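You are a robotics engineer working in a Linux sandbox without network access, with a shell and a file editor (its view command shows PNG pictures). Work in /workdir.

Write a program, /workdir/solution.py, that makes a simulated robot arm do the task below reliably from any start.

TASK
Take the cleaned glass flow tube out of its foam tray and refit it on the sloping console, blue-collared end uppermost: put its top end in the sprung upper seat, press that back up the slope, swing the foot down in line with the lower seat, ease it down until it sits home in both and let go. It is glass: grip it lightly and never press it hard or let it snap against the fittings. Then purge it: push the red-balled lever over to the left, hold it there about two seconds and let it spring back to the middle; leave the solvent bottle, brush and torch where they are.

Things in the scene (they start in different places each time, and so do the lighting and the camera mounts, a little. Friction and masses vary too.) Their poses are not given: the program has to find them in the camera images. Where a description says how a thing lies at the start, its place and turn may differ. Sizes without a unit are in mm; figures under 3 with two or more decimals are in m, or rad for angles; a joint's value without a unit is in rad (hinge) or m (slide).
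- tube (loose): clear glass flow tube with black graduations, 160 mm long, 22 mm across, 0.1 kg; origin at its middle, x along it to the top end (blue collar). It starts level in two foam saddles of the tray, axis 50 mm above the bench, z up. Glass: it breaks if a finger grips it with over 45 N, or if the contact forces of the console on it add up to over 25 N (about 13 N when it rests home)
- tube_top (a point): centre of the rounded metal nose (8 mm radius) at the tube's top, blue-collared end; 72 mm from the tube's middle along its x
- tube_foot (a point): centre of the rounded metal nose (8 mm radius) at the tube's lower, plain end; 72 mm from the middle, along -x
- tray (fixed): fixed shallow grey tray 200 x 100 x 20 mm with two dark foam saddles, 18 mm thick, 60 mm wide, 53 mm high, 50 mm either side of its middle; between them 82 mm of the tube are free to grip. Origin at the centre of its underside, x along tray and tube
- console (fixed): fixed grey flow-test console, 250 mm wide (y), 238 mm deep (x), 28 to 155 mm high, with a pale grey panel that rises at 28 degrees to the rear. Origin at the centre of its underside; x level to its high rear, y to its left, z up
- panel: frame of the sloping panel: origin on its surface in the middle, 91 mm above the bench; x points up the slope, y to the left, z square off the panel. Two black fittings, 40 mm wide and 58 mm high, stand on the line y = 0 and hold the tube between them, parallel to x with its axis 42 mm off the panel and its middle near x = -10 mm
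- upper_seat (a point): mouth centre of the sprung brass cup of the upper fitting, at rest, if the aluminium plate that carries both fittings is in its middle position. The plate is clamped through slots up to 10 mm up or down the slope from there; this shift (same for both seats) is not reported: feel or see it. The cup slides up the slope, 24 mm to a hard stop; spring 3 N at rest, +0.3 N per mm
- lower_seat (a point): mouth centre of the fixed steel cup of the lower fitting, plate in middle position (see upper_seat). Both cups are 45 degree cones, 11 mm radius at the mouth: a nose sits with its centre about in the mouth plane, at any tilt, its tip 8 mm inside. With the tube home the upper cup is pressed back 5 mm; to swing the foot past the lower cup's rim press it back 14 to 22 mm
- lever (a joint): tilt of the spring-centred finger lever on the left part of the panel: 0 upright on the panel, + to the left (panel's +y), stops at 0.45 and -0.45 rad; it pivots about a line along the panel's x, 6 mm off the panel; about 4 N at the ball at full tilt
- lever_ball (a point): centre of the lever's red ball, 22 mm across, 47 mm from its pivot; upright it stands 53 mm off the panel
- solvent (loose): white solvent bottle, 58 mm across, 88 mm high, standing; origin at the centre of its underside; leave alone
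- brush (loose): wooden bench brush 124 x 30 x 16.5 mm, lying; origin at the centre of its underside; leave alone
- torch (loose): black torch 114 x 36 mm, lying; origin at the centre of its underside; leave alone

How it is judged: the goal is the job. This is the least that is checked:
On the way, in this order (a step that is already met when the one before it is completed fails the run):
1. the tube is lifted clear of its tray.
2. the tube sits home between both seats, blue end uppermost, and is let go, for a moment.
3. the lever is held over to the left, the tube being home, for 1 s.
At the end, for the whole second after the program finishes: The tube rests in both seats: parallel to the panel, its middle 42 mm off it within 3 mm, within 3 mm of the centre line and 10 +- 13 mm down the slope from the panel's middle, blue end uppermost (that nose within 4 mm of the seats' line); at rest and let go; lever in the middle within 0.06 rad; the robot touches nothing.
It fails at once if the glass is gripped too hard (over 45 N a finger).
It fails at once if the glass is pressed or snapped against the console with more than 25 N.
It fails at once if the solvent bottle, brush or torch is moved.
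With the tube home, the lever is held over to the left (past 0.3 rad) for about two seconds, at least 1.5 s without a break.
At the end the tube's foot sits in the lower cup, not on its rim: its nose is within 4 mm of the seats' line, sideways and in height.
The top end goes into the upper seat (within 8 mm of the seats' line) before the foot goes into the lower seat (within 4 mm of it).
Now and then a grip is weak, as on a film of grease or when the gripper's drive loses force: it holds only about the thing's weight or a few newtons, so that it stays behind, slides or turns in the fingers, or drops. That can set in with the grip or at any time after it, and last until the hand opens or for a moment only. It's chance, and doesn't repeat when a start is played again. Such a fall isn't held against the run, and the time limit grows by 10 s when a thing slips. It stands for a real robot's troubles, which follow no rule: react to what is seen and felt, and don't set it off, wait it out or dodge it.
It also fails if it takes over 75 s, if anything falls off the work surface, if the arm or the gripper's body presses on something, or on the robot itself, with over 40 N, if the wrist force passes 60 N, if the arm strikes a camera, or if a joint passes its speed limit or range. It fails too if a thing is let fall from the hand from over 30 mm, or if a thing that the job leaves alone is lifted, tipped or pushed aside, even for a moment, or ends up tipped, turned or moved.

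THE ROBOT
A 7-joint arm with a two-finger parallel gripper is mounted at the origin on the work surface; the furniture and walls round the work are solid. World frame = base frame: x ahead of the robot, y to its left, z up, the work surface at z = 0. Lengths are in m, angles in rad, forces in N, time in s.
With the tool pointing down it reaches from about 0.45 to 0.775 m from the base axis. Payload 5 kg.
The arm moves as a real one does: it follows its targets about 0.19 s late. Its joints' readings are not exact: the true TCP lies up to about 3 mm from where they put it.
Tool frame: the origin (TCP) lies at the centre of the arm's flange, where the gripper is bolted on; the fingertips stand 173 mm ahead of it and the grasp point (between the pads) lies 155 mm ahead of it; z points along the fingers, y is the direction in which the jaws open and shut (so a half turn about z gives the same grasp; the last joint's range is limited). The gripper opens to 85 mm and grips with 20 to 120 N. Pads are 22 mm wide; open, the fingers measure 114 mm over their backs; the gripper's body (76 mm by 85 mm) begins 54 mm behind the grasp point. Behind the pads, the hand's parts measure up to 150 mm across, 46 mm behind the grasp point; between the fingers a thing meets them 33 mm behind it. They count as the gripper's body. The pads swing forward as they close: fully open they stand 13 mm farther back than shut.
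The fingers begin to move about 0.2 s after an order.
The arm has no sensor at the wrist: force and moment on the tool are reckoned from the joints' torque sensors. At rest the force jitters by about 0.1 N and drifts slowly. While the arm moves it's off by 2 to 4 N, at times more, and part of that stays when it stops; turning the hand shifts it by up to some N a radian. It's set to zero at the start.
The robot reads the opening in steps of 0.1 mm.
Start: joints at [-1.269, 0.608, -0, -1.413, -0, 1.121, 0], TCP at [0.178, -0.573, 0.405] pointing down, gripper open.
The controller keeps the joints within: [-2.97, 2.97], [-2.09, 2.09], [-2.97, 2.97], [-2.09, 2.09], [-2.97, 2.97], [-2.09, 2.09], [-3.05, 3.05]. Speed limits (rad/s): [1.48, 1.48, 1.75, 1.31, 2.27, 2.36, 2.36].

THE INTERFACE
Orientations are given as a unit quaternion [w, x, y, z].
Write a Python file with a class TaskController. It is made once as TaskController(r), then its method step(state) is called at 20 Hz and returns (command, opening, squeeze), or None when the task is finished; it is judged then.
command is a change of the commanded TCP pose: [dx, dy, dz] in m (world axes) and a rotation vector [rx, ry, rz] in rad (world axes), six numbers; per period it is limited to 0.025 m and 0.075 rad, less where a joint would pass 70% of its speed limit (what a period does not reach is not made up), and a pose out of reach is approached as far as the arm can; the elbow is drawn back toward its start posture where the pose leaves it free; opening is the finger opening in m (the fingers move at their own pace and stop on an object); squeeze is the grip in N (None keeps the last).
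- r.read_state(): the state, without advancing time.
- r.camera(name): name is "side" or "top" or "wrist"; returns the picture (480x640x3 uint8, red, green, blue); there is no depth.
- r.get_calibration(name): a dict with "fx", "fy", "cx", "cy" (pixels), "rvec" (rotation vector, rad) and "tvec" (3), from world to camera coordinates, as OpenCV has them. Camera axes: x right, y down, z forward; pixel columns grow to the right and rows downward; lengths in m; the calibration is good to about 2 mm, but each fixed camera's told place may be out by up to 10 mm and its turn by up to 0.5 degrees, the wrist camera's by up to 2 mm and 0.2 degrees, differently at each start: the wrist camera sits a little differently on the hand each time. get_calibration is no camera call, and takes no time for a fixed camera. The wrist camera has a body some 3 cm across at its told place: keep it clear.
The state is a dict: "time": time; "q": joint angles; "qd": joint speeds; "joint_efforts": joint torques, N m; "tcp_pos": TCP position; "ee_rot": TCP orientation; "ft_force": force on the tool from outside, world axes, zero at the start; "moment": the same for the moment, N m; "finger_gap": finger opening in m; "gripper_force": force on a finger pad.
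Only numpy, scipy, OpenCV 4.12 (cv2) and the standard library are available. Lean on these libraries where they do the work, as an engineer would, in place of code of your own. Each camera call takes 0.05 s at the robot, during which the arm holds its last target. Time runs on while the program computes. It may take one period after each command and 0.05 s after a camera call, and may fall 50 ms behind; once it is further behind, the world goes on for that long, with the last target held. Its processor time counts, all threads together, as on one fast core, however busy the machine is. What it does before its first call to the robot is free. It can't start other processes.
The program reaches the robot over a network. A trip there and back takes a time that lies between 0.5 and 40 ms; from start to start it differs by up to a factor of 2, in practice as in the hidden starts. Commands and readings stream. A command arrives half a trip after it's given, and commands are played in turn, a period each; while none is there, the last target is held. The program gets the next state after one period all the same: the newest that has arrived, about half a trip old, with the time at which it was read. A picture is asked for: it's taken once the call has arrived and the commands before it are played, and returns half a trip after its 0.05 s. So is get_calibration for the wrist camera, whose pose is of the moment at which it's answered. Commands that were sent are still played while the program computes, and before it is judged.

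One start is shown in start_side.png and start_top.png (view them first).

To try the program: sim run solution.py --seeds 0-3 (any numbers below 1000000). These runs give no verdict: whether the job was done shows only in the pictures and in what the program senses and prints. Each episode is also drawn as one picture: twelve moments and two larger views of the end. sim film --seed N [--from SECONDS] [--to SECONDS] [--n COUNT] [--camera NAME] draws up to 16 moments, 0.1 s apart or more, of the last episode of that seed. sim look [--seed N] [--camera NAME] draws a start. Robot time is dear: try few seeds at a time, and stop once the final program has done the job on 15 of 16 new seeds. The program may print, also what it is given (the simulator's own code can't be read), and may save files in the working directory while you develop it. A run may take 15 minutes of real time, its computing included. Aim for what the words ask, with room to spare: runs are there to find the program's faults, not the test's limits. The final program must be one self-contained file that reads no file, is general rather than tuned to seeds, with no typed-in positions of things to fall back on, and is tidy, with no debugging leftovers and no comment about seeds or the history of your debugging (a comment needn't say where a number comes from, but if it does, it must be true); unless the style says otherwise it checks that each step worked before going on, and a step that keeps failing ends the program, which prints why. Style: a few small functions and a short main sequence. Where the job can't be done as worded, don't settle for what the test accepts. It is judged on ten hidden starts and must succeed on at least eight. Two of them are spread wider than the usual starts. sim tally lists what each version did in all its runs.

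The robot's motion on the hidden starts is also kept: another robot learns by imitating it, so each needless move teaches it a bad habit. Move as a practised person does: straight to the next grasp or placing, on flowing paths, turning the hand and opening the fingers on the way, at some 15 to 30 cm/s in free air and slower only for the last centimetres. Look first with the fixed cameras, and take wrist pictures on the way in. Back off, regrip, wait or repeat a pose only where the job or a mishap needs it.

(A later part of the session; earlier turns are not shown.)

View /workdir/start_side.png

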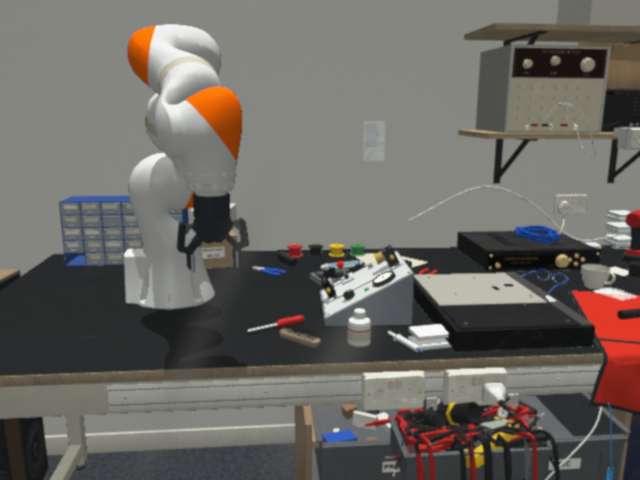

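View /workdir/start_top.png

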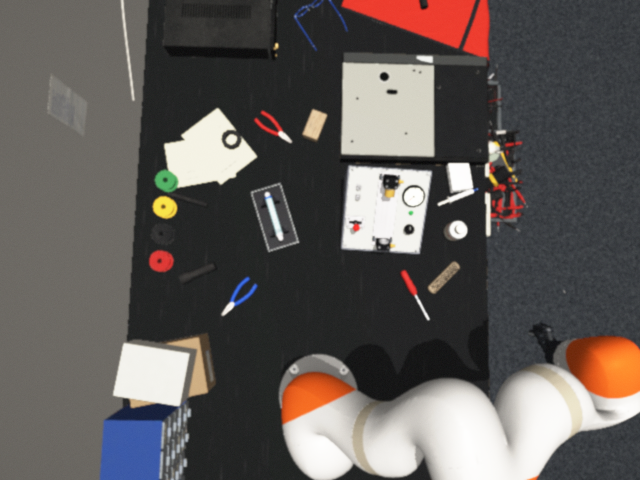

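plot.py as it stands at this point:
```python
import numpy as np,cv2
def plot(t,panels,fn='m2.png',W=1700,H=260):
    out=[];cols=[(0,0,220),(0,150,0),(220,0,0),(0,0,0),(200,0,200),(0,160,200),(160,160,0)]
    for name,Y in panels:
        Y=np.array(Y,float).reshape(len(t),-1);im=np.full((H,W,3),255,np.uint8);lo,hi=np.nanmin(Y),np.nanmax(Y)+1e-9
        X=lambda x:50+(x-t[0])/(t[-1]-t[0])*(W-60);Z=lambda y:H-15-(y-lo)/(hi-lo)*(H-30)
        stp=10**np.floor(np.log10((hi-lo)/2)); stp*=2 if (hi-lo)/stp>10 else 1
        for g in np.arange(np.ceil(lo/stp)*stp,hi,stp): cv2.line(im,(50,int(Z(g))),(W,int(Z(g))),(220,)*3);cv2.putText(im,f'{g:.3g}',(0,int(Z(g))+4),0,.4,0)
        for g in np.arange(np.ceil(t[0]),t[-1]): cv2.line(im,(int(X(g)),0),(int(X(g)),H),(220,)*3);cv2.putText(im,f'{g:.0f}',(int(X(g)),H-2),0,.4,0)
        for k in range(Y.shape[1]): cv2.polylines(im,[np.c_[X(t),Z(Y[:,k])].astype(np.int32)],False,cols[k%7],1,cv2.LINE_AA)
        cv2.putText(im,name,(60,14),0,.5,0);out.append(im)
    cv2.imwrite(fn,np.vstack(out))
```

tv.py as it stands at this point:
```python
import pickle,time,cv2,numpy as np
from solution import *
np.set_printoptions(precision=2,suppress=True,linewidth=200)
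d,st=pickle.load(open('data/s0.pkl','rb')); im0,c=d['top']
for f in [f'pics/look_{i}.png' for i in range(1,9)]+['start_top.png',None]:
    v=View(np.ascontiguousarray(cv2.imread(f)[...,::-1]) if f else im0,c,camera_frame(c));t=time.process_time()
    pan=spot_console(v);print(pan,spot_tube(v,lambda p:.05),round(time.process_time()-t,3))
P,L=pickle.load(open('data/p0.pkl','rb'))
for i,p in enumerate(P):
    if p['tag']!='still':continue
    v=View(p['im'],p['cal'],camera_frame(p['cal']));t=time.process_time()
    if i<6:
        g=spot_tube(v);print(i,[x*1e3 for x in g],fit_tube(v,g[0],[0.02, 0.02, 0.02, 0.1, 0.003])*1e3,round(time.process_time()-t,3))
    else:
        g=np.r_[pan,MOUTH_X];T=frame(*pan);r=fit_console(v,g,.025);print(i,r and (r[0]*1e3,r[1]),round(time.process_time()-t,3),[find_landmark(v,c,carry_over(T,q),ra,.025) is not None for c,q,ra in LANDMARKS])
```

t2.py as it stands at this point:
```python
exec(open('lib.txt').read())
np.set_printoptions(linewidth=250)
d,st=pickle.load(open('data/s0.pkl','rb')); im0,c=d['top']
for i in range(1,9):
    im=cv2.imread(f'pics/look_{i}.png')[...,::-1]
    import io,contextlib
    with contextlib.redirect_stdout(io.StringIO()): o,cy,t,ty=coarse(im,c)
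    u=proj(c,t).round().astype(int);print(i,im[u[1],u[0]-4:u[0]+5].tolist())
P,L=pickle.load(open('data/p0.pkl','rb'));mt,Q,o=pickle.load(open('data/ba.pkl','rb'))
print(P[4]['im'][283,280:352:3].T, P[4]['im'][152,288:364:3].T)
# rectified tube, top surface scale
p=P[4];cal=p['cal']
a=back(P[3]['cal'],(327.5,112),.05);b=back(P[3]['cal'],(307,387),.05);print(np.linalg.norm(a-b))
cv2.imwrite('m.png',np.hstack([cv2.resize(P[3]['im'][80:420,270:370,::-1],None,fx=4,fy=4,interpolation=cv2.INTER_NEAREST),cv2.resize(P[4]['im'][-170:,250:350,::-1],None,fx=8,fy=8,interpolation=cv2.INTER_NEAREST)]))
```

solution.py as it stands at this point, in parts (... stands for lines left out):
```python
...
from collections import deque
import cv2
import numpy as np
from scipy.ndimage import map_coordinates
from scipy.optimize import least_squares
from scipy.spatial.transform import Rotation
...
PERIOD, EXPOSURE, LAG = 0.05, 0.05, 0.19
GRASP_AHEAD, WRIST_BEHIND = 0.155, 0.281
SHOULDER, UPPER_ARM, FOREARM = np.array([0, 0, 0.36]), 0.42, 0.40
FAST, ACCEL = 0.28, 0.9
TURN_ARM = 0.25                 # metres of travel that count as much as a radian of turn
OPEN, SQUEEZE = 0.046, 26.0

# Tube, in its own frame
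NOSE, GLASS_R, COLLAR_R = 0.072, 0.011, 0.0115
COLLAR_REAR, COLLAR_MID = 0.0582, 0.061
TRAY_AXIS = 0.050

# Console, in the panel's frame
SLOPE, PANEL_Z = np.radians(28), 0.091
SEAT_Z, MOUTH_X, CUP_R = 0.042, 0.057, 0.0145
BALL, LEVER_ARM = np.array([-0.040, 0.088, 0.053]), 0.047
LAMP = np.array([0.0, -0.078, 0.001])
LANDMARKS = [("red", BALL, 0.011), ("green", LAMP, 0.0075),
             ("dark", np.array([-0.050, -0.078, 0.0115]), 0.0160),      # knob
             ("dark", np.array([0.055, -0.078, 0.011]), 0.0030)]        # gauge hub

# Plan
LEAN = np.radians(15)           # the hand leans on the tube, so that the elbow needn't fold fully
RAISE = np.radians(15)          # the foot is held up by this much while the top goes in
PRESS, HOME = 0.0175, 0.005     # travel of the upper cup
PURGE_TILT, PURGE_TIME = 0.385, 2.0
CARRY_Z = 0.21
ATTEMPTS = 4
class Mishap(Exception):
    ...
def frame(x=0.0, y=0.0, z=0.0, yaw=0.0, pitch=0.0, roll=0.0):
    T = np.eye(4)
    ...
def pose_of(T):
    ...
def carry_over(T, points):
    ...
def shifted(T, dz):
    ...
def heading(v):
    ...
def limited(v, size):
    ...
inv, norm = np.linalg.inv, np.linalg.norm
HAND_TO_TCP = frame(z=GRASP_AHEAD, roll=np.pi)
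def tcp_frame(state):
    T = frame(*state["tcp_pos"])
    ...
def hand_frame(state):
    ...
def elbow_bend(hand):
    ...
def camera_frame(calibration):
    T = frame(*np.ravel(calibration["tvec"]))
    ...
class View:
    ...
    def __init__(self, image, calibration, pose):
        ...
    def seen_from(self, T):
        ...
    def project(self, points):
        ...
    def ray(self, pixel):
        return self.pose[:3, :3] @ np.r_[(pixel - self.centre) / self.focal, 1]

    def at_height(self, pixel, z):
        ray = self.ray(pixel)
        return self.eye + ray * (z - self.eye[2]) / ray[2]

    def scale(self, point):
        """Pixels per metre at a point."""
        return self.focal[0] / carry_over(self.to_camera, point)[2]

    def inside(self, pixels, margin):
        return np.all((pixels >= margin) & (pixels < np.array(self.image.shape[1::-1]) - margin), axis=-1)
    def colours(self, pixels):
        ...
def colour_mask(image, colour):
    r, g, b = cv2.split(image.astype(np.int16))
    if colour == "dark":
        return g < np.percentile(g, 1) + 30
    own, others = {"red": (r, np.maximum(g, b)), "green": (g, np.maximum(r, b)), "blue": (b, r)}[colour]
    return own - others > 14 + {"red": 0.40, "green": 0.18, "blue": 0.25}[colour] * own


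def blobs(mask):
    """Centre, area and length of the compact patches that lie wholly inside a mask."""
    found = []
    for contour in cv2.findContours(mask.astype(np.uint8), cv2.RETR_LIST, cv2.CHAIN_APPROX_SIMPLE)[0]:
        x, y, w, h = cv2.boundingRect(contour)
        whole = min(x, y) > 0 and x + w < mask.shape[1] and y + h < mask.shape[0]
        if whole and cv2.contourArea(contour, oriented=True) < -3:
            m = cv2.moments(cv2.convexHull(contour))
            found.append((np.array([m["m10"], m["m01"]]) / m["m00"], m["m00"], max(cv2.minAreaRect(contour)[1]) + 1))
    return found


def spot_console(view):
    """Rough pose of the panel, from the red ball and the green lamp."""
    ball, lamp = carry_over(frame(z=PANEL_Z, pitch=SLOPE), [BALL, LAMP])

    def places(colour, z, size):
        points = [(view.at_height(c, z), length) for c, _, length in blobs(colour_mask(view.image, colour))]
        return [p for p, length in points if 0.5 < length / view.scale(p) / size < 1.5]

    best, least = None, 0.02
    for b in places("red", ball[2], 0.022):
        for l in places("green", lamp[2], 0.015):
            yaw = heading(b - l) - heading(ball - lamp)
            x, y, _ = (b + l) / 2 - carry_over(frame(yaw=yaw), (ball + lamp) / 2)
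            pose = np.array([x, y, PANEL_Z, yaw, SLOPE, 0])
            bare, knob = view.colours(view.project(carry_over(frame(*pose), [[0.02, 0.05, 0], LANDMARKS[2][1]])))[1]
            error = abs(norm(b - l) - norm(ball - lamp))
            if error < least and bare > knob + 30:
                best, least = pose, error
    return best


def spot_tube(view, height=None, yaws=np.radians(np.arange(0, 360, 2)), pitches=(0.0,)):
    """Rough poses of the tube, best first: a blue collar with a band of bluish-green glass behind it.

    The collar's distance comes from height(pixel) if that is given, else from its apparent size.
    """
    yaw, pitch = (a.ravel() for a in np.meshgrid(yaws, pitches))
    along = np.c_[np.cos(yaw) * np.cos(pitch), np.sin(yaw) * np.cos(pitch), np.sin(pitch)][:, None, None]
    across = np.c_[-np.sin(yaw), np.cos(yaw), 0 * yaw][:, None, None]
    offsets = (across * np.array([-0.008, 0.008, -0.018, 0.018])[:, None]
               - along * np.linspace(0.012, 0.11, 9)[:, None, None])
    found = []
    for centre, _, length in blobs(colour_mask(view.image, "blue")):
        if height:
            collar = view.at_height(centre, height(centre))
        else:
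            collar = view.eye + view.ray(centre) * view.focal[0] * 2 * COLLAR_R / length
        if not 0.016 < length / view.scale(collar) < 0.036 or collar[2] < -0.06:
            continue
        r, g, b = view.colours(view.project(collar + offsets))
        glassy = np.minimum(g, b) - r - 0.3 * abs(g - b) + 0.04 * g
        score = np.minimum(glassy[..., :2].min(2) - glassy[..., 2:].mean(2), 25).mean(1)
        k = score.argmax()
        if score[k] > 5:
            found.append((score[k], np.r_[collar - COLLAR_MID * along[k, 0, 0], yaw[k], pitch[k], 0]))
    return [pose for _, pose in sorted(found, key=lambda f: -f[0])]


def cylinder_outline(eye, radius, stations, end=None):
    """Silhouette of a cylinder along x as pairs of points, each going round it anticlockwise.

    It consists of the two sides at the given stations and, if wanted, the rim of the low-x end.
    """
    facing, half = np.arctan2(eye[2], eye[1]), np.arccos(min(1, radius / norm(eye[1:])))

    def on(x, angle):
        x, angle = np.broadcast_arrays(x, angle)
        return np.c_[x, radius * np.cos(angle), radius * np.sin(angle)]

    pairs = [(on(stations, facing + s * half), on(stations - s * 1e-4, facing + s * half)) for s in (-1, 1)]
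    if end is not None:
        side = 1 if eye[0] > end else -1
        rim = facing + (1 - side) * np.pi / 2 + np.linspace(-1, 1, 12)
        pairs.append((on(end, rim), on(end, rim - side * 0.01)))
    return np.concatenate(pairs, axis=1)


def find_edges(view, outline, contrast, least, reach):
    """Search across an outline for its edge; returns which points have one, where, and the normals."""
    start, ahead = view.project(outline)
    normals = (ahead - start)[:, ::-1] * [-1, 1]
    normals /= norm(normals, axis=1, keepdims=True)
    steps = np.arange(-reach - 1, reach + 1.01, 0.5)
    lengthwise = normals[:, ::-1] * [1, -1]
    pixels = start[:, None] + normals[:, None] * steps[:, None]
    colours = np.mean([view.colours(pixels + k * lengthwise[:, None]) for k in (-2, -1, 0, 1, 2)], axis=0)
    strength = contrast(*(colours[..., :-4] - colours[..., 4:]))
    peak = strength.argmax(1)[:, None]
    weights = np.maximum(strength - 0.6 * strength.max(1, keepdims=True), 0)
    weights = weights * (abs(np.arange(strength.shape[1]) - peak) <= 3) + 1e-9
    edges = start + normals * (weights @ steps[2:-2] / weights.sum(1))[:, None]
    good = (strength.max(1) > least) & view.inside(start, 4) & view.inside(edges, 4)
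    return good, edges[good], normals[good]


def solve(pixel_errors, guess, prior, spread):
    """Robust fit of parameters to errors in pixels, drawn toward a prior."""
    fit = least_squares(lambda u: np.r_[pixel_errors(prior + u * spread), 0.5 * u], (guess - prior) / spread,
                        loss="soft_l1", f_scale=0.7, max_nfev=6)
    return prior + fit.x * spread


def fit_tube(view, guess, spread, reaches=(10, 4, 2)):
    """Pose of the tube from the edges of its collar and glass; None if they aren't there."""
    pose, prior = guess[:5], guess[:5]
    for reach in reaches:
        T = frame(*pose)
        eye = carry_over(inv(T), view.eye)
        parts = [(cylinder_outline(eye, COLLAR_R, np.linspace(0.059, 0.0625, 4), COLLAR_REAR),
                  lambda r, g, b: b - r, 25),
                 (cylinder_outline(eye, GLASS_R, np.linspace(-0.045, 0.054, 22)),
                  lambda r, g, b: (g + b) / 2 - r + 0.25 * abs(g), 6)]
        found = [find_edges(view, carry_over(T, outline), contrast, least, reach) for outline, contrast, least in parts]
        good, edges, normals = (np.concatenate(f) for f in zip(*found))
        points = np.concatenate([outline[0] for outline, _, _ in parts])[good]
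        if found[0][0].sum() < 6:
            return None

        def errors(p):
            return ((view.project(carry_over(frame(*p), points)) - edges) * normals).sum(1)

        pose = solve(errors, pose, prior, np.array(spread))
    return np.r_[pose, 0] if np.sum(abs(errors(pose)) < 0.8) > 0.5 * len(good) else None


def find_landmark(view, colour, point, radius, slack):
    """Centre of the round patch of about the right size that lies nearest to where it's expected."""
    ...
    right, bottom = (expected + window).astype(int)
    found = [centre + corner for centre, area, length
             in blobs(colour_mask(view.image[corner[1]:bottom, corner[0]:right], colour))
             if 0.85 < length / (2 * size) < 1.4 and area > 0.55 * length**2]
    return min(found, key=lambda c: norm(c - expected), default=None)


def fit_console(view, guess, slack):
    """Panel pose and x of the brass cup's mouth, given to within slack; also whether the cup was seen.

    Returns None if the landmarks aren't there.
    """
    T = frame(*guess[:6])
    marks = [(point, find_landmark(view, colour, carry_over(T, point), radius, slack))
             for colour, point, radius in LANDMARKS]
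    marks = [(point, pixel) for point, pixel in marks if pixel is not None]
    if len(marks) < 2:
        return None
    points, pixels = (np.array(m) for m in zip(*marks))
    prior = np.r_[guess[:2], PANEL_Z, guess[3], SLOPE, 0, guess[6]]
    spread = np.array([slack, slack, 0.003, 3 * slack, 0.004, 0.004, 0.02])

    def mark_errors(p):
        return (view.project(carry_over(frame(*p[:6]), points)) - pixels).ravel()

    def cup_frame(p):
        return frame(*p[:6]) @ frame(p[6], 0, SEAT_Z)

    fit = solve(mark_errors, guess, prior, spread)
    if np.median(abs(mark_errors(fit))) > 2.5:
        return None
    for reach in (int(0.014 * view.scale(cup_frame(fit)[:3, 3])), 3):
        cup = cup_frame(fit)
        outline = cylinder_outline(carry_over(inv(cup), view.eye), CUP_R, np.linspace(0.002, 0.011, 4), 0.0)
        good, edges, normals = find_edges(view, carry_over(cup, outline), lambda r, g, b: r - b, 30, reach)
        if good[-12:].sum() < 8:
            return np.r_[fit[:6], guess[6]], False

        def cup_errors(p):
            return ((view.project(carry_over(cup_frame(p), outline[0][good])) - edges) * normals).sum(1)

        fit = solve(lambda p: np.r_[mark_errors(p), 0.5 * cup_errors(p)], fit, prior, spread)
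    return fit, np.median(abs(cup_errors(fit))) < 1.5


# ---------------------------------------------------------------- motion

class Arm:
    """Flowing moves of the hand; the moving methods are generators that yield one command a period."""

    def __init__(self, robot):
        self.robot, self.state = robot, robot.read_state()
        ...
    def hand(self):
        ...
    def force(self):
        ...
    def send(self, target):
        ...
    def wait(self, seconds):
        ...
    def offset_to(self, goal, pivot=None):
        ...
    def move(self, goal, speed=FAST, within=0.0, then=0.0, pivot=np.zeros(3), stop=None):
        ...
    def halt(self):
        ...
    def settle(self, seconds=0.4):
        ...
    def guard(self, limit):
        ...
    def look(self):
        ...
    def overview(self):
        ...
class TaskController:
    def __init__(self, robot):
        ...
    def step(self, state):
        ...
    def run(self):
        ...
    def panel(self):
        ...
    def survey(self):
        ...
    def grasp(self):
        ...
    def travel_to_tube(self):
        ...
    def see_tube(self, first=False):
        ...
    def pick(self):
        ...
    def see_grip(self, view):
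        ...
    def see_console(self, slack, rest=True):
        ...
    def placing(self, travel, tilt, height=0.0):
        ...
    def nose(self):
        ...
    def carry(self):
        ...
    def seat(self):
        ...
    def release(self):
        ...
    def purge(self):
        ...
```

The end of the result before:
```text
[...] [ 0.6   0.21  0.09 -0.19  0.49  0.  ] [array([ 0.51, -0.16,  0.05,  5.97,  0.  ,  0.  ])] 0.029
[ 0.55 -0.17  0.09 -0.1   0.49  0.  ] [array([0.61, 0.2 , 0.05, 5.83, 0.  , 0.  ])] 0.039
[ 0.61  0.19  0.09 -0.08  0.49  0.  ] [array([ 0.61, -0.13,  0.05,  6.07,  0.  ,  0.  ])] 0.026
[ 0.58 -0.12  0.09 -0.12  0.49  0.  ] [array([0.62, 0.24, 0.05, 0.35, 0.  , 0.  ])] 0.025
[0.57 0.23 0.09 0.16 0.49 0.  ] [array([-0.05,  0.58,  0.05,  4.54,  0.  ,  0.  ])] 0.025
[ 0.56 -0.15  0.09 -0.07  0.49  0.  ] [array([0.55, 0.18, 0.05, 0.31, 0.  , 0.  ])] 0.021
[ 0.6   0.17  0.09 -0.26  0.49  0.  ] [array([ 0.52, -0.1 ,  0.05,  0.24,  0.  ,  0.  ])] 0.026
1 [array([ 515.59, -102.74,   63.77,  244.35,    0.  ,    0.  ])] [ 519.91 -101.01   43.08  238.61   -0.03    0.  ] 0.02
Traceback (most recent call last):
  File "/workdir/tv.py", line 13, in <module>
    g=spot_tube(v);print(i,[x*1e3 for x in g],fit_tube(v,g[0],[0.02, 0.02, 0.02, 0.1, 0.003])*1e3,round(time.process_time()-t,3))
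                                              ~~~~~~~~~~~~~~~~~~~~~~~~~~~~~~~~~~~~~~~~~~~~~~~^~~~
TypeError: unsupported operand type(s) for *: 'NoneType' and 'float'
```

```bash
cd /workdir; python3 - <<'E'
s=open('solution.py').read()
s=s.replace("glassy = np.minimum(g, b) - r - 0.3 * abs(g - b) + 0.04 * g","glassy = g - r - 0.5 * np.maximum(abs(g - b) - 8, 0) + 0.05 * g")
s=s.replace("np.minimum(glassy[..., :2].min(2) - glassy[..., 2:].mean(2), 25)","np.minimum(glassy[..., :2].mean(2) - glassy[..., 2:].max(2), 25)").replace("[-0.008, 0.008, -0.018, 0.018]","[-0.0075, 0.0075, -0.019, 0.019]")
open('solution.py','w').write(s)
s=s.replace("        if score[k] > 5:","        print('  ',collar,length/view.scale(collar)*1e3,score[k])\n        if score[k] > 5:").replace("        if found[0][0].sum() < 6","        print('   ',pose*1e3,[f[0].sum() for f in found])\n        if found[0][0].sum() < 6").replace("    return np.r_[pose, 0] if","    print(errors(pose))\n    return np.r_[pose, 0] if")
open('dbg.py','w').write(s)
E
sed 's/from solution/from dbg/' tv.py > tv2.py; OMP_NUM_THREADS=1 python3 tv2.py
```

```text
   [0.66 0.13 0.05] 24.71067951334335 24.045142444715495
[ 0.59 -0.16  0.09  0.24  0.49  0.  ] [array([0.6 , 0.13, 0.05, 6.25, 0.  , 0.  ])] 0.023
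   [ 0.59 -0.08  0.05] 26.4820802332195 25.0
   [1.23 0.11 0.05] 35.073908289846194 0.14405932954371703
[ 0.58  0.18  0.09 -0.18  0.49  0.  ] [array([ 0.53, -0.06,  0.05,  5.86,  0.  ,  0.  ])] 0.028
   [0.68 0.13 0.05] 26.56952801910799 24.68522660563997
[ 0.56 -0.17  0.09  0.05  0.49  0.  ] [array([0.62, 0.14, 0.05, 5.97, 0.  , 0.  ])] 0.02
   [ 0.57 -0.18  0.05] 27.640953505570835 22.124722109345846
[ 0.6   0.21  0.09 -0.19  0.49  0.  ] [array([ 0.51, -0.16,  0.05,  5.97,  0.  ,  0.  ])] 0.028
   [0.67 0.17 0.05] 23.824871470907862 19.351303416780432
[ 0.55 -0.17  0.09 -0.1   0.49  0.  ] [array([0.61, 0.19, 0.05, 5.86, 0.  , 0.  ])] 0.036
   [ 0.67 -0.14  0.05] 24.950218113245228 21.231232828404323
[ 0.61  0.19  0.09 -0.08  0.49  0.  ] [array([ 0.61, -0.13,  0.05,  6.07,  0.  ,  0.  ])] 0.035
   [0.68 0.27 0.05] 26.565072954901357 24.942904007123776
[ 0.58 -0.12  0.09 -0.12  0.49  0.  ] [array([0.62, 0.24, 0.05, 0.35, 0.  , 0.  ])] 0.024
   [-0.06  0.52  0.05] 21.86814449550521 2.656494723216097
[0.57 0.23 0.09 0.16 0.49 0.  ] [] 0.025
   [0.61 0.2  0.05] 25.46469296182399 24.543312786312423
[ 0.56 -0.15  0.09 -0.07  0.49  0.  ] [array([0.55, 0.18, 0.05, 0.31, 0.  , 0.  ])] 0.027
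   [ 0.58 -0.09  0.05] 26.384742550558478 25.0
[ 0.6   0.17  0.09 -0.26  0.49  0.  ] [array([ 0.52, -0.1 ,  0.05,  0.24,  0.  ,  0.  ])] 0.024
   [ 0.57 -0.09  0.06] 22.999999999999996 24.62489556523664
    [ 515.59 -102.74   63.77  244.35    0.  ] [np.int64(12), np.int64(44)]
    [ 520.61 -100.52   62.7   241.58   -0.  ] [np.int64(12), np.int64(42)]
    [ 519.3  -100.84   34.45  244.31   -0.39] [np.int64(12), np.int64(42)]
[-0.41 -0.48 -0.21  0.05  0.24  0.3   0.34  0.19  0.11  0.12 -0.02 -0.36  0.5   0.07  0.33  0.12  0.22  0.2   0.08  0.17 -0.03 -0.32  0.09  0.06 -0.05 -0.18 -0.17 -0.87 -0.15 -0.02 -0.02 -0.06 -0.14
 -0.15  0.09 -0.09  0.31  0.05 -0.19  0.41 -0.02  0.1   0.3   0.1   0.45  0.48  0.51  0.46  0.37 -3.06 -0.   -3.08 -3.18 -3.05]
1 [array([ 515.59, -102.74,   63.77,  244.35,    0.  ,    0.  ])] [ 519.91 -101.01   43.08  238.61   -0.03    0.  ] 0.02
   [ 0.57 -0.09  0.06] 23.0 13.050076345968835
    [ 515.38 -102.14   59.45  244.35    0.  ] [np.int64(0), np.int64(44)]
Traceback (most recent call last):
  File "/workdir/tv2.py", line 13, in <module>
    g=spot_tube(v);print(i,[x*1e3 for x in g],fit_tube(v,g[0],[0.02, 0.02, 0.02, 0.1, 0.003])*1e3,round(time.process_time()-t,3))
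                                              ~~~~~~~~~~~~~~~~~~~~~~~~~~~~~~~~~~~~~~~~~~~~~~~^~~~
TypeError: unsupported operand type(s) for *: 'NoneType' and 'float'
```

```bash
cd /workdir; python3 - <<'E'
s=open('solution.py').read()
a=s.index('def blobs');b=s.index('def spot_console')
s=s[:a]+'''def blobs(mask):
    """Centre, area and length of the convex hulls of the patches that lie wholly inside a mask."""
    _, labels, stats, _ = cv2.connectedComponentsWithStats(mask.astype(np.uint8))
    pixel_corners = np.float32([[-0.5, -0.5], [-0.5, 0.5], [0.5, -0.5], [0.5, 0.5]])
    found = []
    for label, (x, y, w, h, count) in enumerate(stats):
        if label and count >= 5 and min(x, y) > 0 and x + w < mask.shape[1] and y + h < mask.shape[0]:
            hull = cv2.convexHull(cv2.findNonZero(np.uint8(labels[y:y + h, x:x + w] == label)))
            hull = cv2.convexHull((hull + pixel_corners).reshape(-1, 2).astype(np.float32))
            m = cv2.moments(hull)
            centre = np.array([m["m10"], m["m01"]]) / m["m00"] + [x, y]
            found.append((centre, m["m00"], max(cv2.minAreaRect(hull)[1])))
    return found


'''+s[b:]
s=s.replace('"blue": 0.25','"blue": 0.2').replace("[:, ::-1] * [-1, 1]\n    normals /=","[:, ::-1] * [1, -1]\n    normals /=").replace("lengthwise = normals[:, ::-1] * [1, -1]","lengthwise = normals[:, ::-1] * [-1, 1]")
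open('solution.py','w').write(s)
E
OMP_NUM_THREADS=1 python3 tv.py; python3 -c "
from solution import *
for ex in (.2,-.2):
  o=cylinder_outline(np.array([ex,0,.2]),.01,np.array([.01]),0.);d=o[1]-o[0];print(o[0][[0,1,8]],np.sign(d[[0,1,8]].round(7)))"
```

```text
[ 0.59 -0.16  0.09  0.24  0.49  0.  ] [array([0.6 , 0.13, 0.05, 6.21, 0.  , 0.  ])] 0.034
[ 0.58  0.18  0.09 -0.18  0.49  0.  ] [array([ 0.53, -0.06,  0.05,  5.86,  0.  ,  0.  ])] 0.028
[ 0.56 -0.17  0.09  0.05  0.49  0.  ] [array([0.62, 0.14, 0.05, 5.97, 0.  , 0.  ])] 0.055
[ 0.6   0.21  0.09 -0.19  0.49  0.  ] [array([ 0.51, -0.16,  0.05,  5.97,  0.  ,  0.  ])] 0.045
[ 0.55 -0.17  0.09 -0.1   0.49  0.  ] [array([0.61, 0.19, 0.05, 5.86, 0.  , 0.  ])] 0.04
[ 0.61  0.19  0.09 -0.08  0.49  0.  ] [array([ 0.61, -0.13,  0.05,  6.07,  0.  ,  0.  ])] 0.056
[ 0.58 -0.12  0.09 -0.12  0.49  0.  ] [array([0.62, 0.24, 0.05, 0.35, 0.  , 0.  ])] 0.041
[0.57 0.23 0.09 0.16 0.49 0.  ] [array([ 0.55, -0.25,  0.05,  6.18,  0.  ,  0.  ])] 0.032
[ 0.56 -0.15  0.09 -0.07  0.49  0.  ] [array([0.55, 0.18, 0.05, 0.31, 0.  , 0.  ])] 0.048
[ 0.6   0.17  0.09 -0.26  0.49  0.  ] [array([ 0.52, -0.1 ,  0.05,  0.24,  0.  ,  0.  ])] 0.022
1 [array([ 515.68, -102.63,   65.57,  244.35,    0.  ,    0.  ])] [ 514.77 -102.25   49.01  233.83   -0.07    0.  ] 0.019
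3 [array([ 515.49, -102.09,   60.71,  244.35,    0.  ,    0.  ])] [ 514.92 -101.55   52.23  234.13   -0.11    0.  ] 0.018
4 [array([ 515.15, -101.94,   57.53,  244.35,    0.  ,    0.  ])] [ 514.72 -101.42   51.67  234.86    0.08    0.  ] 0.018
5 [array([ 517.32, -102.24,   67.26,  244.35,    0.  ,    0.  ])] [ 515.1  -102.21   51.83  232.4     0.      0.  ] 0.017
6 (array([ 587.51,  167.18,   93.67, -236.73,  488.56,   -0.28,   47.93]), np.True_) 0.019 [True, True, True, False]
8 (array([ 586.46,  167.34,   91.65, -233.83,  488.69,   -0.01,   48.63]), np.True_) 0.019 [True, True, True, False]
9 None 0.009 [True, True, True, False]
10 None 0.007 [True, True, True, False]
12 (array([ 587.11,  167.2 ,   93.26, -234.68,  488.61,   -0.41,   48.23]), np.True_) 0.02 [True, True, True, False]
14 (array([ 587.07,  167.76,   91.12, -237.14,  488.74,   -0.01,   47.99]), np.True_) 0.019 [False, True, True, False]
15 None 0.004 [False, True, False, False]
16 (array([ 587.29,  167.17,   91.15, -240.3 ,  488.69,    0.02,   57.  ]), False) 0.007 [True, False, True, False]
17 (array([ 591.6 ,  166.87,   95.29, -237.16,  488.18,   -0.06,   47.24]), np.True_) 0.02 [True, True, True, False]
[[ 0.01        0.00998749  0.0005    ]
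 [ 0.01       -0.00998749  0.0005    ]
 [ 0.         -0.00090784  0.00995871]] [[ 1.  0.  0.]
 [-1.  0.  0.]
 [ 0.  1.  1.]]
[[ 0.01        0.00998749  0.0005    ]
 [ 0.01       -0.00998749  0.0005    ]
 [ 0.          0.00090784 -0.00995871]] [[ 1.  0.  0.]
 [-1.  0.  0.]
 [ 0.  1.  1.]]
```

```bash
cd /workdir; sed -i 's/round it anticlockwise/round it clockwise/' solution.py; cat > t4.py <<'E'
import pickle
from solution import *
np.set_printoptions(precision=2,suppress=True,linewidth=200)
P,L=pickle.load(open('data/p0.pkl','rb'))
T=frame(.587,.1673,.092,-.236,SLOPE)
for i in (6,8,9,10,12,14,15,16):
    p=P[i];v=View(p['im'],p['cal'],camera_frame(p['cal']))
    for c,q,r in LANDMARKS:
        w=carry_over(T,q);e=v.project(w)
        if not v.inside(e,0):continue
        s=v.scale(w);W=1.5*r*s+.006*s;co=np.maximum(e-W,0).astype(int);R,B=(e+W).astype(int)
        b=blobs(colour_mask(v.image[co[1]:B,co[0]:R],c))
        if b: k=max(b,key=lambda k:k[1]);print(i,c,r,k[0]+co-e,round(k[2]/s*500,2),round(k[1]/k[2]**2,2),find_landmark(v,c,w,r,.025))
E
python3 t4.py
```

```text
6 red 0.011 [-1.28 -0.42] 11.29 0.76 [197.96 272.98]
6 green 0.0075 [ 0.6  -1.09] 8.05 0.73 [433.39 181.84]
6 dark 0.016 [ 0.55 -0.19] 16.6 0.8 [429.42 247.77]
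8 red 0.011 [-2.37  1.23] 11.7 0.76 [156.7 334.6]
8 green 0.0075 [ 0.77 -0.04] 7.94 0.71 [464.39 211.61]
8 dark 0.016 [0.89 0.95] 16.9 0.79 [457.74 293.61]
9 red 0.011 [-4.42  3.17] 12.18 0.75 [ 96.87 350.08]
9 green 0.0075 [0.91 0.43] 8.55 0.64 [506.63 186.75]
9 dark 0.016 [1.53 2.04] 17.74 0.74 [495.16 294.24]
10 red 0.011 [-3.06  1.79] 12.22 0.73 [106.14 266.19]
10 green 0.0075 [ 3.11 -0.31] 8.79 0.61 [517.46  98.72]
10 dark 0.016 [3.09 1.2 ] 17.82 0.73 [495.54 207.09]
12 red 0.011 [-0.57  0.39] 10.97 0.8 [313.07 334.49]
12 green 0.0075 [ 1.48 -0.43] 8.35 0.67 [592.58 217.78]
12 dark 0.016 [1.8  0.43] 17.69 0.77 [578.99 295.53]
14 green 0.0075 [0.16 0.33] 8.01 0.71 [323.08 218.67]
14 dark 0.016 [0.19 1.17] 16.46 0.8 [324.81 296.44]
15 green 0.0075 [-0.52  0.47] 7.82 0.75 [445.41 314.28]
16 red 0.011 [-2.93  0.01] 12.0 0.74 [120.49 163.22]
16 dark 0.016 [ 2.58 -0.19] 18.03 0.74 [485.77 122.72]
```

```bash
cd /workdir; python3 - <<'E'
s=open('solution.py').read()
s=s.replace("return g < np.percentile(g, 1) + 30","return r < np.percentile(r, 0.2) + 32").replace("0.001])\nLANDMARKS","0.001])\nLANDMARKS").replace("LAMP, 0.0075","LAMP, 0.008").replace("0.0160)","0.0165)")
s=s.replace('''def solve(pixel_errors, guess, prior, spread):
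    """Robust fit of parameters to errors in pixels, drawn toward a prior."""''','''def solve(pixel_errors, guess, prior, spread, outlier):
    """Fit parameters to errors in pixels, drawn toward a prior; errors beyond `outlier` count less."""''').replace("f_scale=0.7, max_nfev=6","f_scale=outlier, max_nfev=8, ftol=1e-3")
s=s.replace("prior, np.array(spread))","prior, np.array(spread), 0.25 * reach)").replace("solve(mark_errors, guess, prior, spread)","solve(mark_errors, guess, prior, spread, 20)").replace("fit, prior, spread)","fit, prior, spread, 0.25 * reach)")
s=s.replace("(guess - prior) / spread,\n","(guess - prior) / spread + 1e-3 * 0,\n".replace(" + 1e-3 * 0",""))
open('solution.py','w').write(s)
E
python3 t4.py | grep 0.003; OMP_NUM_THREADS=1 python3 tv.py | tail -13
cat > mk.py <<'E'
# development build: the solution plus logging
import sys
s=open('solution.py').read()
s+='''

import pickle,os,time
np.set_printoptions(precision=1,suppress=True,linewidth=200)
_PICS,_LOG=[],[]
_i=0
while os.path.exists(f'data/r{_i}.pkl'): _i+=1
_FN=f'data/r{_i}.pkl';open(_FN,'wb').close();print(_FN)
_look=Arm.look
def look(self):
    v=_look(self);_PICS.append(dict(im=v[0].image,cal=self.lens,pose=v[0].pose,mount=self.mount,t=self.state['time']));print('pic',len(_PICS)-1,round(self.state['time'],2),end=' ')
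    _F.write(pickle.dumps(('pic',_PICS[-1])));return v
Arm.look=look
_ov=Arm.overview
def ov(self):
    v=_ov(self);_F.write(pickle.dumps(('top',dict(im=v.image,cal=v.calibration))));return v
Arm.overview=ov
_F=open(_FN,'wb',buffering=0)
_step=TaskController.step
def step(self,state):
    o=_step(self,state);_F.write(pickle.dumps(('log',dict(state,target=self.arm.target.copy(),console=self.console,grip=self.grip))));return o
TaskController.step=step
'''
if len(sys.argv)>1: s+=open(sys.argv[1]).read()
open('dev.py','w').write(s)
E
cat > rd.py <<'E'
import pickle,sys,cv2,numpy as np
from solution import *
from plot import plot
def load(n):
    f=open(f'data/r{n}.pkl','rb');D={'pic':[],'log':[],'top':[]}
    try:
        while 1: k,v=pickle.load(f);D[k].append(v)
    except EOFError: return D
def view(p): return View(p['im'],p['cal'],p['pose'])
if __name__=='__main__':
    D=load(sys.argv[1]);a=int(sys.argv[2]) if len(sys.argv)>2 else 0
    S=[cv2.putText(p['im'][...,::-1].copy(),f"{i} t={p['t']:.1f}",(5,25),0,1,(0,0,255),2) for i,p in enumerate(D['pic'])][a:a+16]
    while len(S)%4: S.append(S[0]*0)
    cv2.imwrite('m.png',cv2.resize(np.vstack([np.hstack(S[i:i+4]) for i in range(0,len(S),4)]),None,fx=.75,fy=.75,interpolation=cv2.INTER_AREA))
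    L=D['log'];g=lambda k:np.array([l[k] for l in L]);t=g('time');Pn=frame(*L[-1]['console'][:6])
    H=np.array([hand_frame(l)[:3,3] for l in L]);sp=np.linalg.norm(np.gradient(H,t,axis=0),axis=1)
    plot(t,[('F panel xyz',g('ft_force')@Pn[:3,:3]),('hand in panel mm',np.clip(carry_over(inv(Pn),H)*1e3,-60,120)),('speed',sp),('gap,force',np.c_[g('finger_gap')*1e3,g('gripper_force')])])
E
python3 mk.py; sim run dev.py --seeds 0; python3 rd.py 0
```

View /workdir/m.png

View /workdir/m2.png

```text
6 dark 0.003 [ 1.33 -0.91] 2.94 0.82 [445.53 111.98]
8 dark 0.003 [1.69 0.  ] 3.11 0.82 [485.87 122.59]
9 dark 0.003 [ 2.69 -0.01] 3.37 0.79 [545.97  58.34]
14 dark 0.003 [0.6  0.34] 3.1 0.73 [321.38 135.74]
15 dark 0.003 [-0.17  0.45] 2.98 0.81 [455.62 238.7 ]
1 [array([ 515.68, -102.63,   65.57,  244.35,    0.  ,    0.  ])] [ 514.77 -102.25   49.01  233.83   -0.07    0.  ] 0.03
3 [array([ 515.49, -102.09,   60.71,  244.35,    0.  ,    0.  ])] [ 514.92 -101.55   52.21  234.13   -0.11    0.  ] 0.028
4 [array([ 515.15, -101.94,   57.53,  244.35,    0.  ,    0.  ])] [ 514.72 -101.42   51.64  234.84    0.09    0.  ] 0.029
5 [array([ 517.32, -102.24,   67.26,  244.35,    0.  ,    0.  ])] [ 515.1  -102.21   51.8   232.4     0.01    0.  ] 0.026
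6 (array([ 587.51,  167.19,   94.46, -238.33,  489.96,    0.21,   47.95]), np.True_) 0.031 [True, True, True, True]
8 (array([ 587.01,  167.47,   94.62, -238.13,  490.09,    1.06,   48.03]), np.True_) 0.035 [True, True, True, True]
9 (array([ 586.64,  167.75,   94.71, -238.16,  490.79,    2.35,   47.9 ]), np.True_) 0.037 [True, True, True, True]
10 (array([ 587.22,  166.92,   95.11, -238.  ,  489.02,    1.  ,   47.58]), np.True_) 0.034 [True, True, True, False]
12 (array([ 587.33,  167.45,   94.18, -235.93,  488.12,   -0.76,   47.96]), np.True_) 0.035 [True, True, True, False]
14 (array([ 586.76,  167.15,   93.9 , -238.27,  489.8 ,    0.62,   48.06]), np.True_) 0.032 [False, True, True, True]
15 (array([ 587.05,  168.  ,   93.4 , -239.8 ,  489.54,   -0.03,   47.81]), np.True_) 0.032 [False, True, False, True]
16 (array([ 587.33,  166.93,   95.28, -237.07,  488.31,   -0.2 ,   57.  ]), False) 0.013 [True, False, True, False]
17 (array([ 591.6 ,  166.84,   95.31, -237.21,  488.14,   -0.25,   47.24]), np.True_) 0.033 [True, True, True, True]
seed 0: stopped at 7.39 s: the program stopped with an error, or used up its computing time (7.39 s)
  peaks (forces smoothed over 0.04 s; joint_speed as a share of its limit): {'wrist_N': 13.83, 'joint_speed': 0.34}
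  printed:
    Traceback (most recent call last):
      File "/workdir/dev.py", line 593, in step
        o=_step(self,state);_F.write(pickle.dumps(('log',dict(state,target=self.arm.target.copy(),console=self.console,grip=self.grip))));return o
      File "/workdir/dev.py", line 447, in step
        return next(self.program, None)
      File "/workdir/dev.py", line 457, in run
        yield from self.seat()
      File "/workdir/dev.py", line 550, in seat
        self.see_console(0.004)
        ~~~~~~~~~~~~~~~~^^^^^^^
      File "/workdir/dev.py", line 524, in see_console
        self.see_grip(in_hand)
        ~~~~~~~~~~~~~^^^^^^^^^
      File "/workdir/dev.py", line 515, in see_grip
        print('grip', pose * 1000)
                      ~~~~~^~~~~~
    TypeError: unsupported operand type(s) for *: 'NoneType' and 'int'
    data/r0.pkl
    pic 0 3.1 pic 1 3.62 pic 2 4.88 grip [ -0.2  -1.4  -0.3  -0.1 267.1   0. ]
    pic 3 6.4 console None
    grip [ -0.4  -1.4  -0.5  -0.7 261.9   0. ]
    pic 4 6.92 console (array([ 587.3,  167.1,   95.3, -225.3,  491.5,  -12.7,   57. ]), False)
    grip [ -0.5  -1.4  -0.6  -1.1 259.8   0. ]
    pic 5 7.38 console (array([ 587.4,  166.7,   95.5, -238.5,  492.7,    0.3,   57. ]), False)
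seed 0 drawn, picture: /workdir/pics/film_4_0.png
1 run
```

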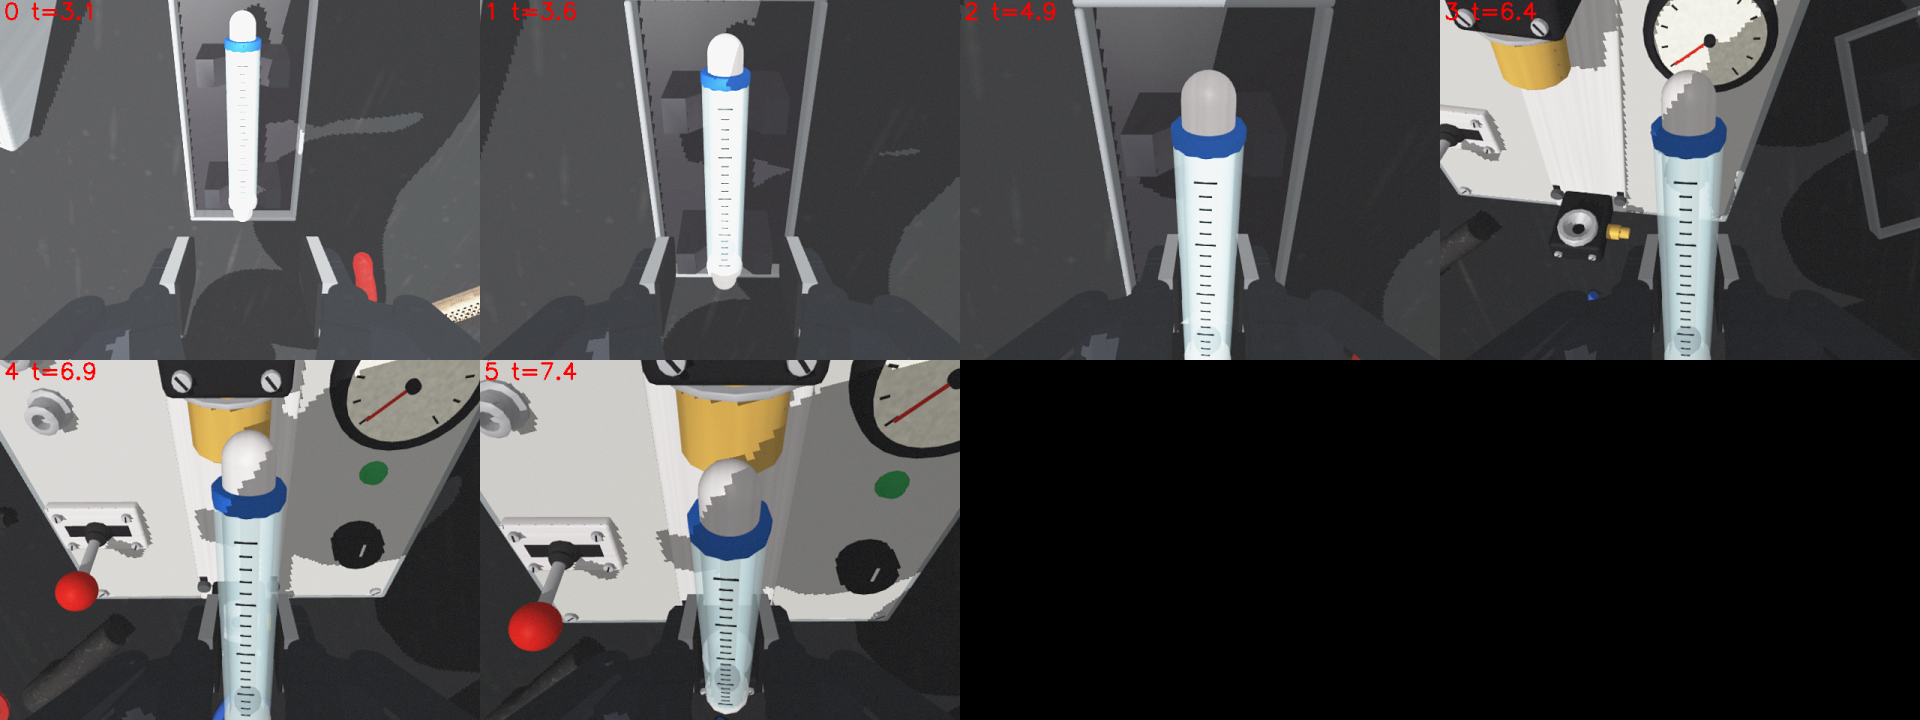

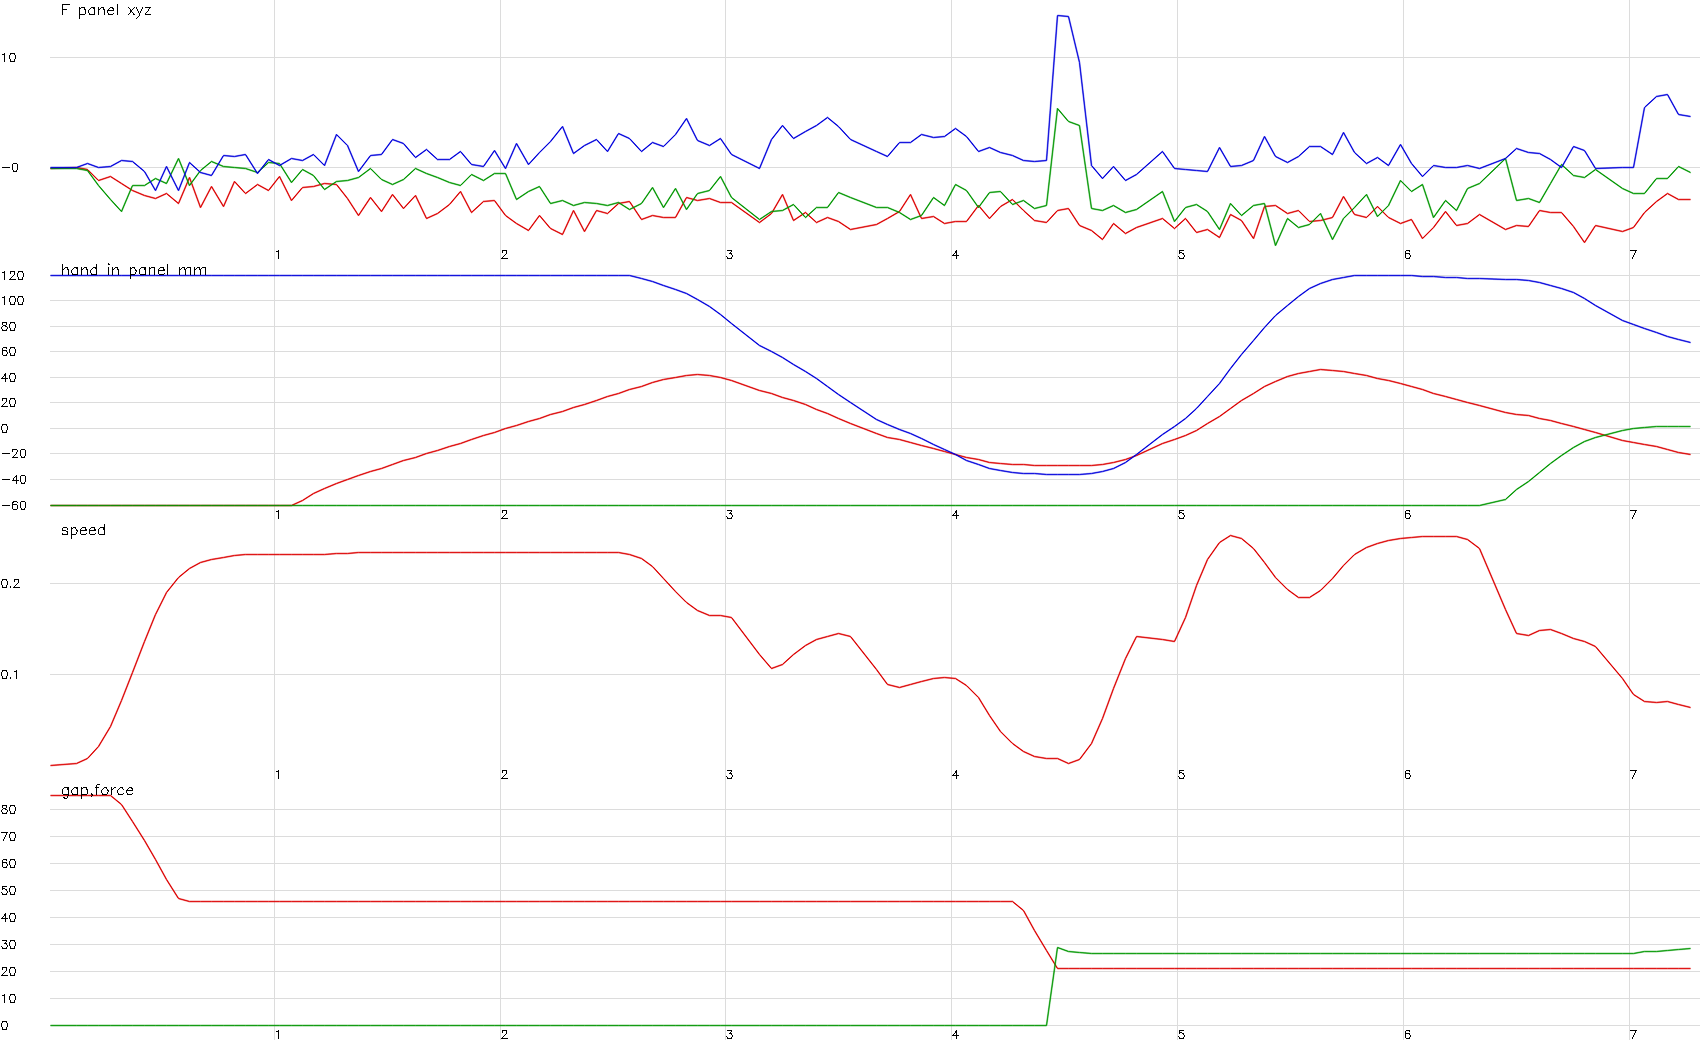

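```bash
cd /workdir; python3 - <<'E'
s=open('solution.py').read()
a=s.index('def fit_console');b=s.index('# ---------------------------------------------------------------- motion')
s=s[:a]+'''def hidden_by(tube, eye, points):
    """Which points the tube hides from the eye."""
    sight = carry_over(inv(tube), eye + (points[:, None] - eye) * np.linspace(0.3, 1, 60)[:, None])
    x = abs(sight[..., 0])
    radial = np.hypot(norm(sight[..., 1:], axis=-1), np.maximum(x - NOSE, 0))
    return (radial < np.where(x < 0.065, COLLAR_R, NOSE_R) + 0.0012).any(1)


def fit_console(view, guess, slack, tube):
    """Panel pose and x of the brass cup's mouth, from a guess good to `slack`; also whether the cup was seen.

    The pose is None if the landmarks aren't there.
    """
    points = np.array([point for _, point, _ in LANDMARKS])
    places = carry_over(frame(*guess[:6]), points)
    pixels = [find_landmark(view, colour, place, radius, slack) for (colour, _, radius), place in zip(LANDMARKS, places)]
    seen = [k for k, pixel in enumerate(pixels) if pixel is not None]
    if not seen:
        return None, False
    points, pixels = points[seen], np.array([pixels[k] for k in seen])
    prior = np.r_[guess[:3], guess[3], SLOPE, 0, guess[6]]
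    spread = np.array([slack, slack, 0.002, slack, 0.003, 0.003, 0.02])

    def mark_errors(p):
        return (view.project(carry_over(frame(*p[:6]), points)) - pixels).ravel()

    def cup_frame(p):
        return frame(*p[:6]) @ frame(p[6], 0, SEAT_Z)

    fit = solve(mark_errors, guess, prior, spread, 20)
    if abs(mark_errors(fit)).max() > 3:
        return None, False
    without_cup = np.r_[fit[:6], guess[6]] if len(seen) > 1 else None
    for reach in (int(0.014 * view.scale(cup_frame(fit)[:3, 3])), 8, 3):
        cup = cup_frame(fit)
        outline = cylinder_outline(carry_over(inv(cup), view.eye), CUP_R, np.linspace(0.002, 0.011, 4), 0.0)
        good, edges, normals = find_edges(view, carry_over(cup, outline), lambda r, g, b: r - b, 30, reach)
        free = ~hidden_by(tube, view.eye, view.beside(edges, carry_over(cup, outline[0][good])))
        if free[np.flatnonzero(good) >= 8].sum() < 4:
            return without_cup, False

        def cup_errors(p):
            return ((view.project(carry_over(cup_frame(p), outline[0][good])) - edges) * normals).sum(1)[free]

        fit = solve(lambda p: np.r_[mark_errors(p), 0.5 * cup_errors(p)], fit, prior, spread, 0.25 * reach)
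    return (fit, True) if np.median(abs(cup_errors(fit))) < 1.5 else (without_cup, False)


def jaw_offset(view, gap):
    """Where the middle of the jaws appears across the hand, from the inner edges of the pads' pale sides."""
    offsets = []
    for side in (-1, 1):
        line = np.array([[0.011, side * gap / 2, z] for z in np.linspace(-0.010, 0.012, 10)])
        outline = np.array([line, line - [0, 0, side * 1e-4]])
        good, edges, normals = find_edges(view, outline, lambda r, g, b: g, 25, 14)
        if good.sum() < 5:
            return 0.0
        along_y = (view.project(line[good] + [0, 0.001, 0]) - view.project(line[good])) / 0.001
        offsets.append(np.median(((edges - view.project(line[good])) * normals).sum(1) / (along_y * normals).sum(1)))
    return np.mean(offsets) if np.ptp(offsets) < 0.003 else 0.0


'''+s[b:]
s=s.replace('''    def scale(self, point):''','''    def beside(self, pixels, points):
        """The points that are seen at some pixels and are as deep in the picture as the given points."""
        depth = carry_over(self.to_camera, points)[:, 2:]
        return carry_over(self.pose, np.c_[(pixels - self.centre) / self.focal * depth, depth])

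    def scale(self, point):''')
s=s.replace("NOSE, GLASS_R, COLLAR_R = 0.072, 0.011, 0.0115","NOSE, NOSE_R, GLASS_R, COLLAR_R = 0.072, 0.008, 0.011, 0.0115").replace("np.linspace(-1, 1, 12)","np.linspace(-1.25, 1.25, 16)")
open('solution.py','w').write(s)
E
cat > t5.py <<'E'
from rd import *
import time
np.set_printoptions(precision=1,suppress=True,linewidth=200)
D=load(0);con=np.r_[spot_console(View(D['top'][0]['im'],D['top'][0]['cal'],camera_frame(D['top'][0]['cal']))),MOUTH_X]
for i in (0,1): p=D['pic'][i];print(jaw_offset(View(p['im'],p['cal'],p['mount']),.046))
for i,sl in ((3,.025),(4,.006),(4,.025),(5,.004)):
    p=D['pic'][i];tube=p['pose']@inv(p['mount'])@frame(-.0004,-.0014,-.0005,0,.262);t=time.process_time()
    r,ok=fit_console(view(p),con if sl<.02 else np.r_[con[:6],MOUTH_X],sl,tube);print(i,r*1e3,ok,time.process_time()-t);con=r
E
OMP_NUM_THREADS=1 python3 t5.py
```

```text
0.0
0.0
3 [ 585.7  165.7   94.6 -225.4  489.     0.7   50. ] True 0.045331538999999976
4 [ 587.1  166.6   94.9 -238.3  492.3   -0.9   48.5] True 0.031249365999999945
4 [ 587.1  166.6   94.9 -238.8  492.5   -0.6   48.5] True 0.04280515500000004
5 [ 587.4  166.7   95.6 -238.4  494.2   -0.3   48.5] True 0.03175590699999997
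```

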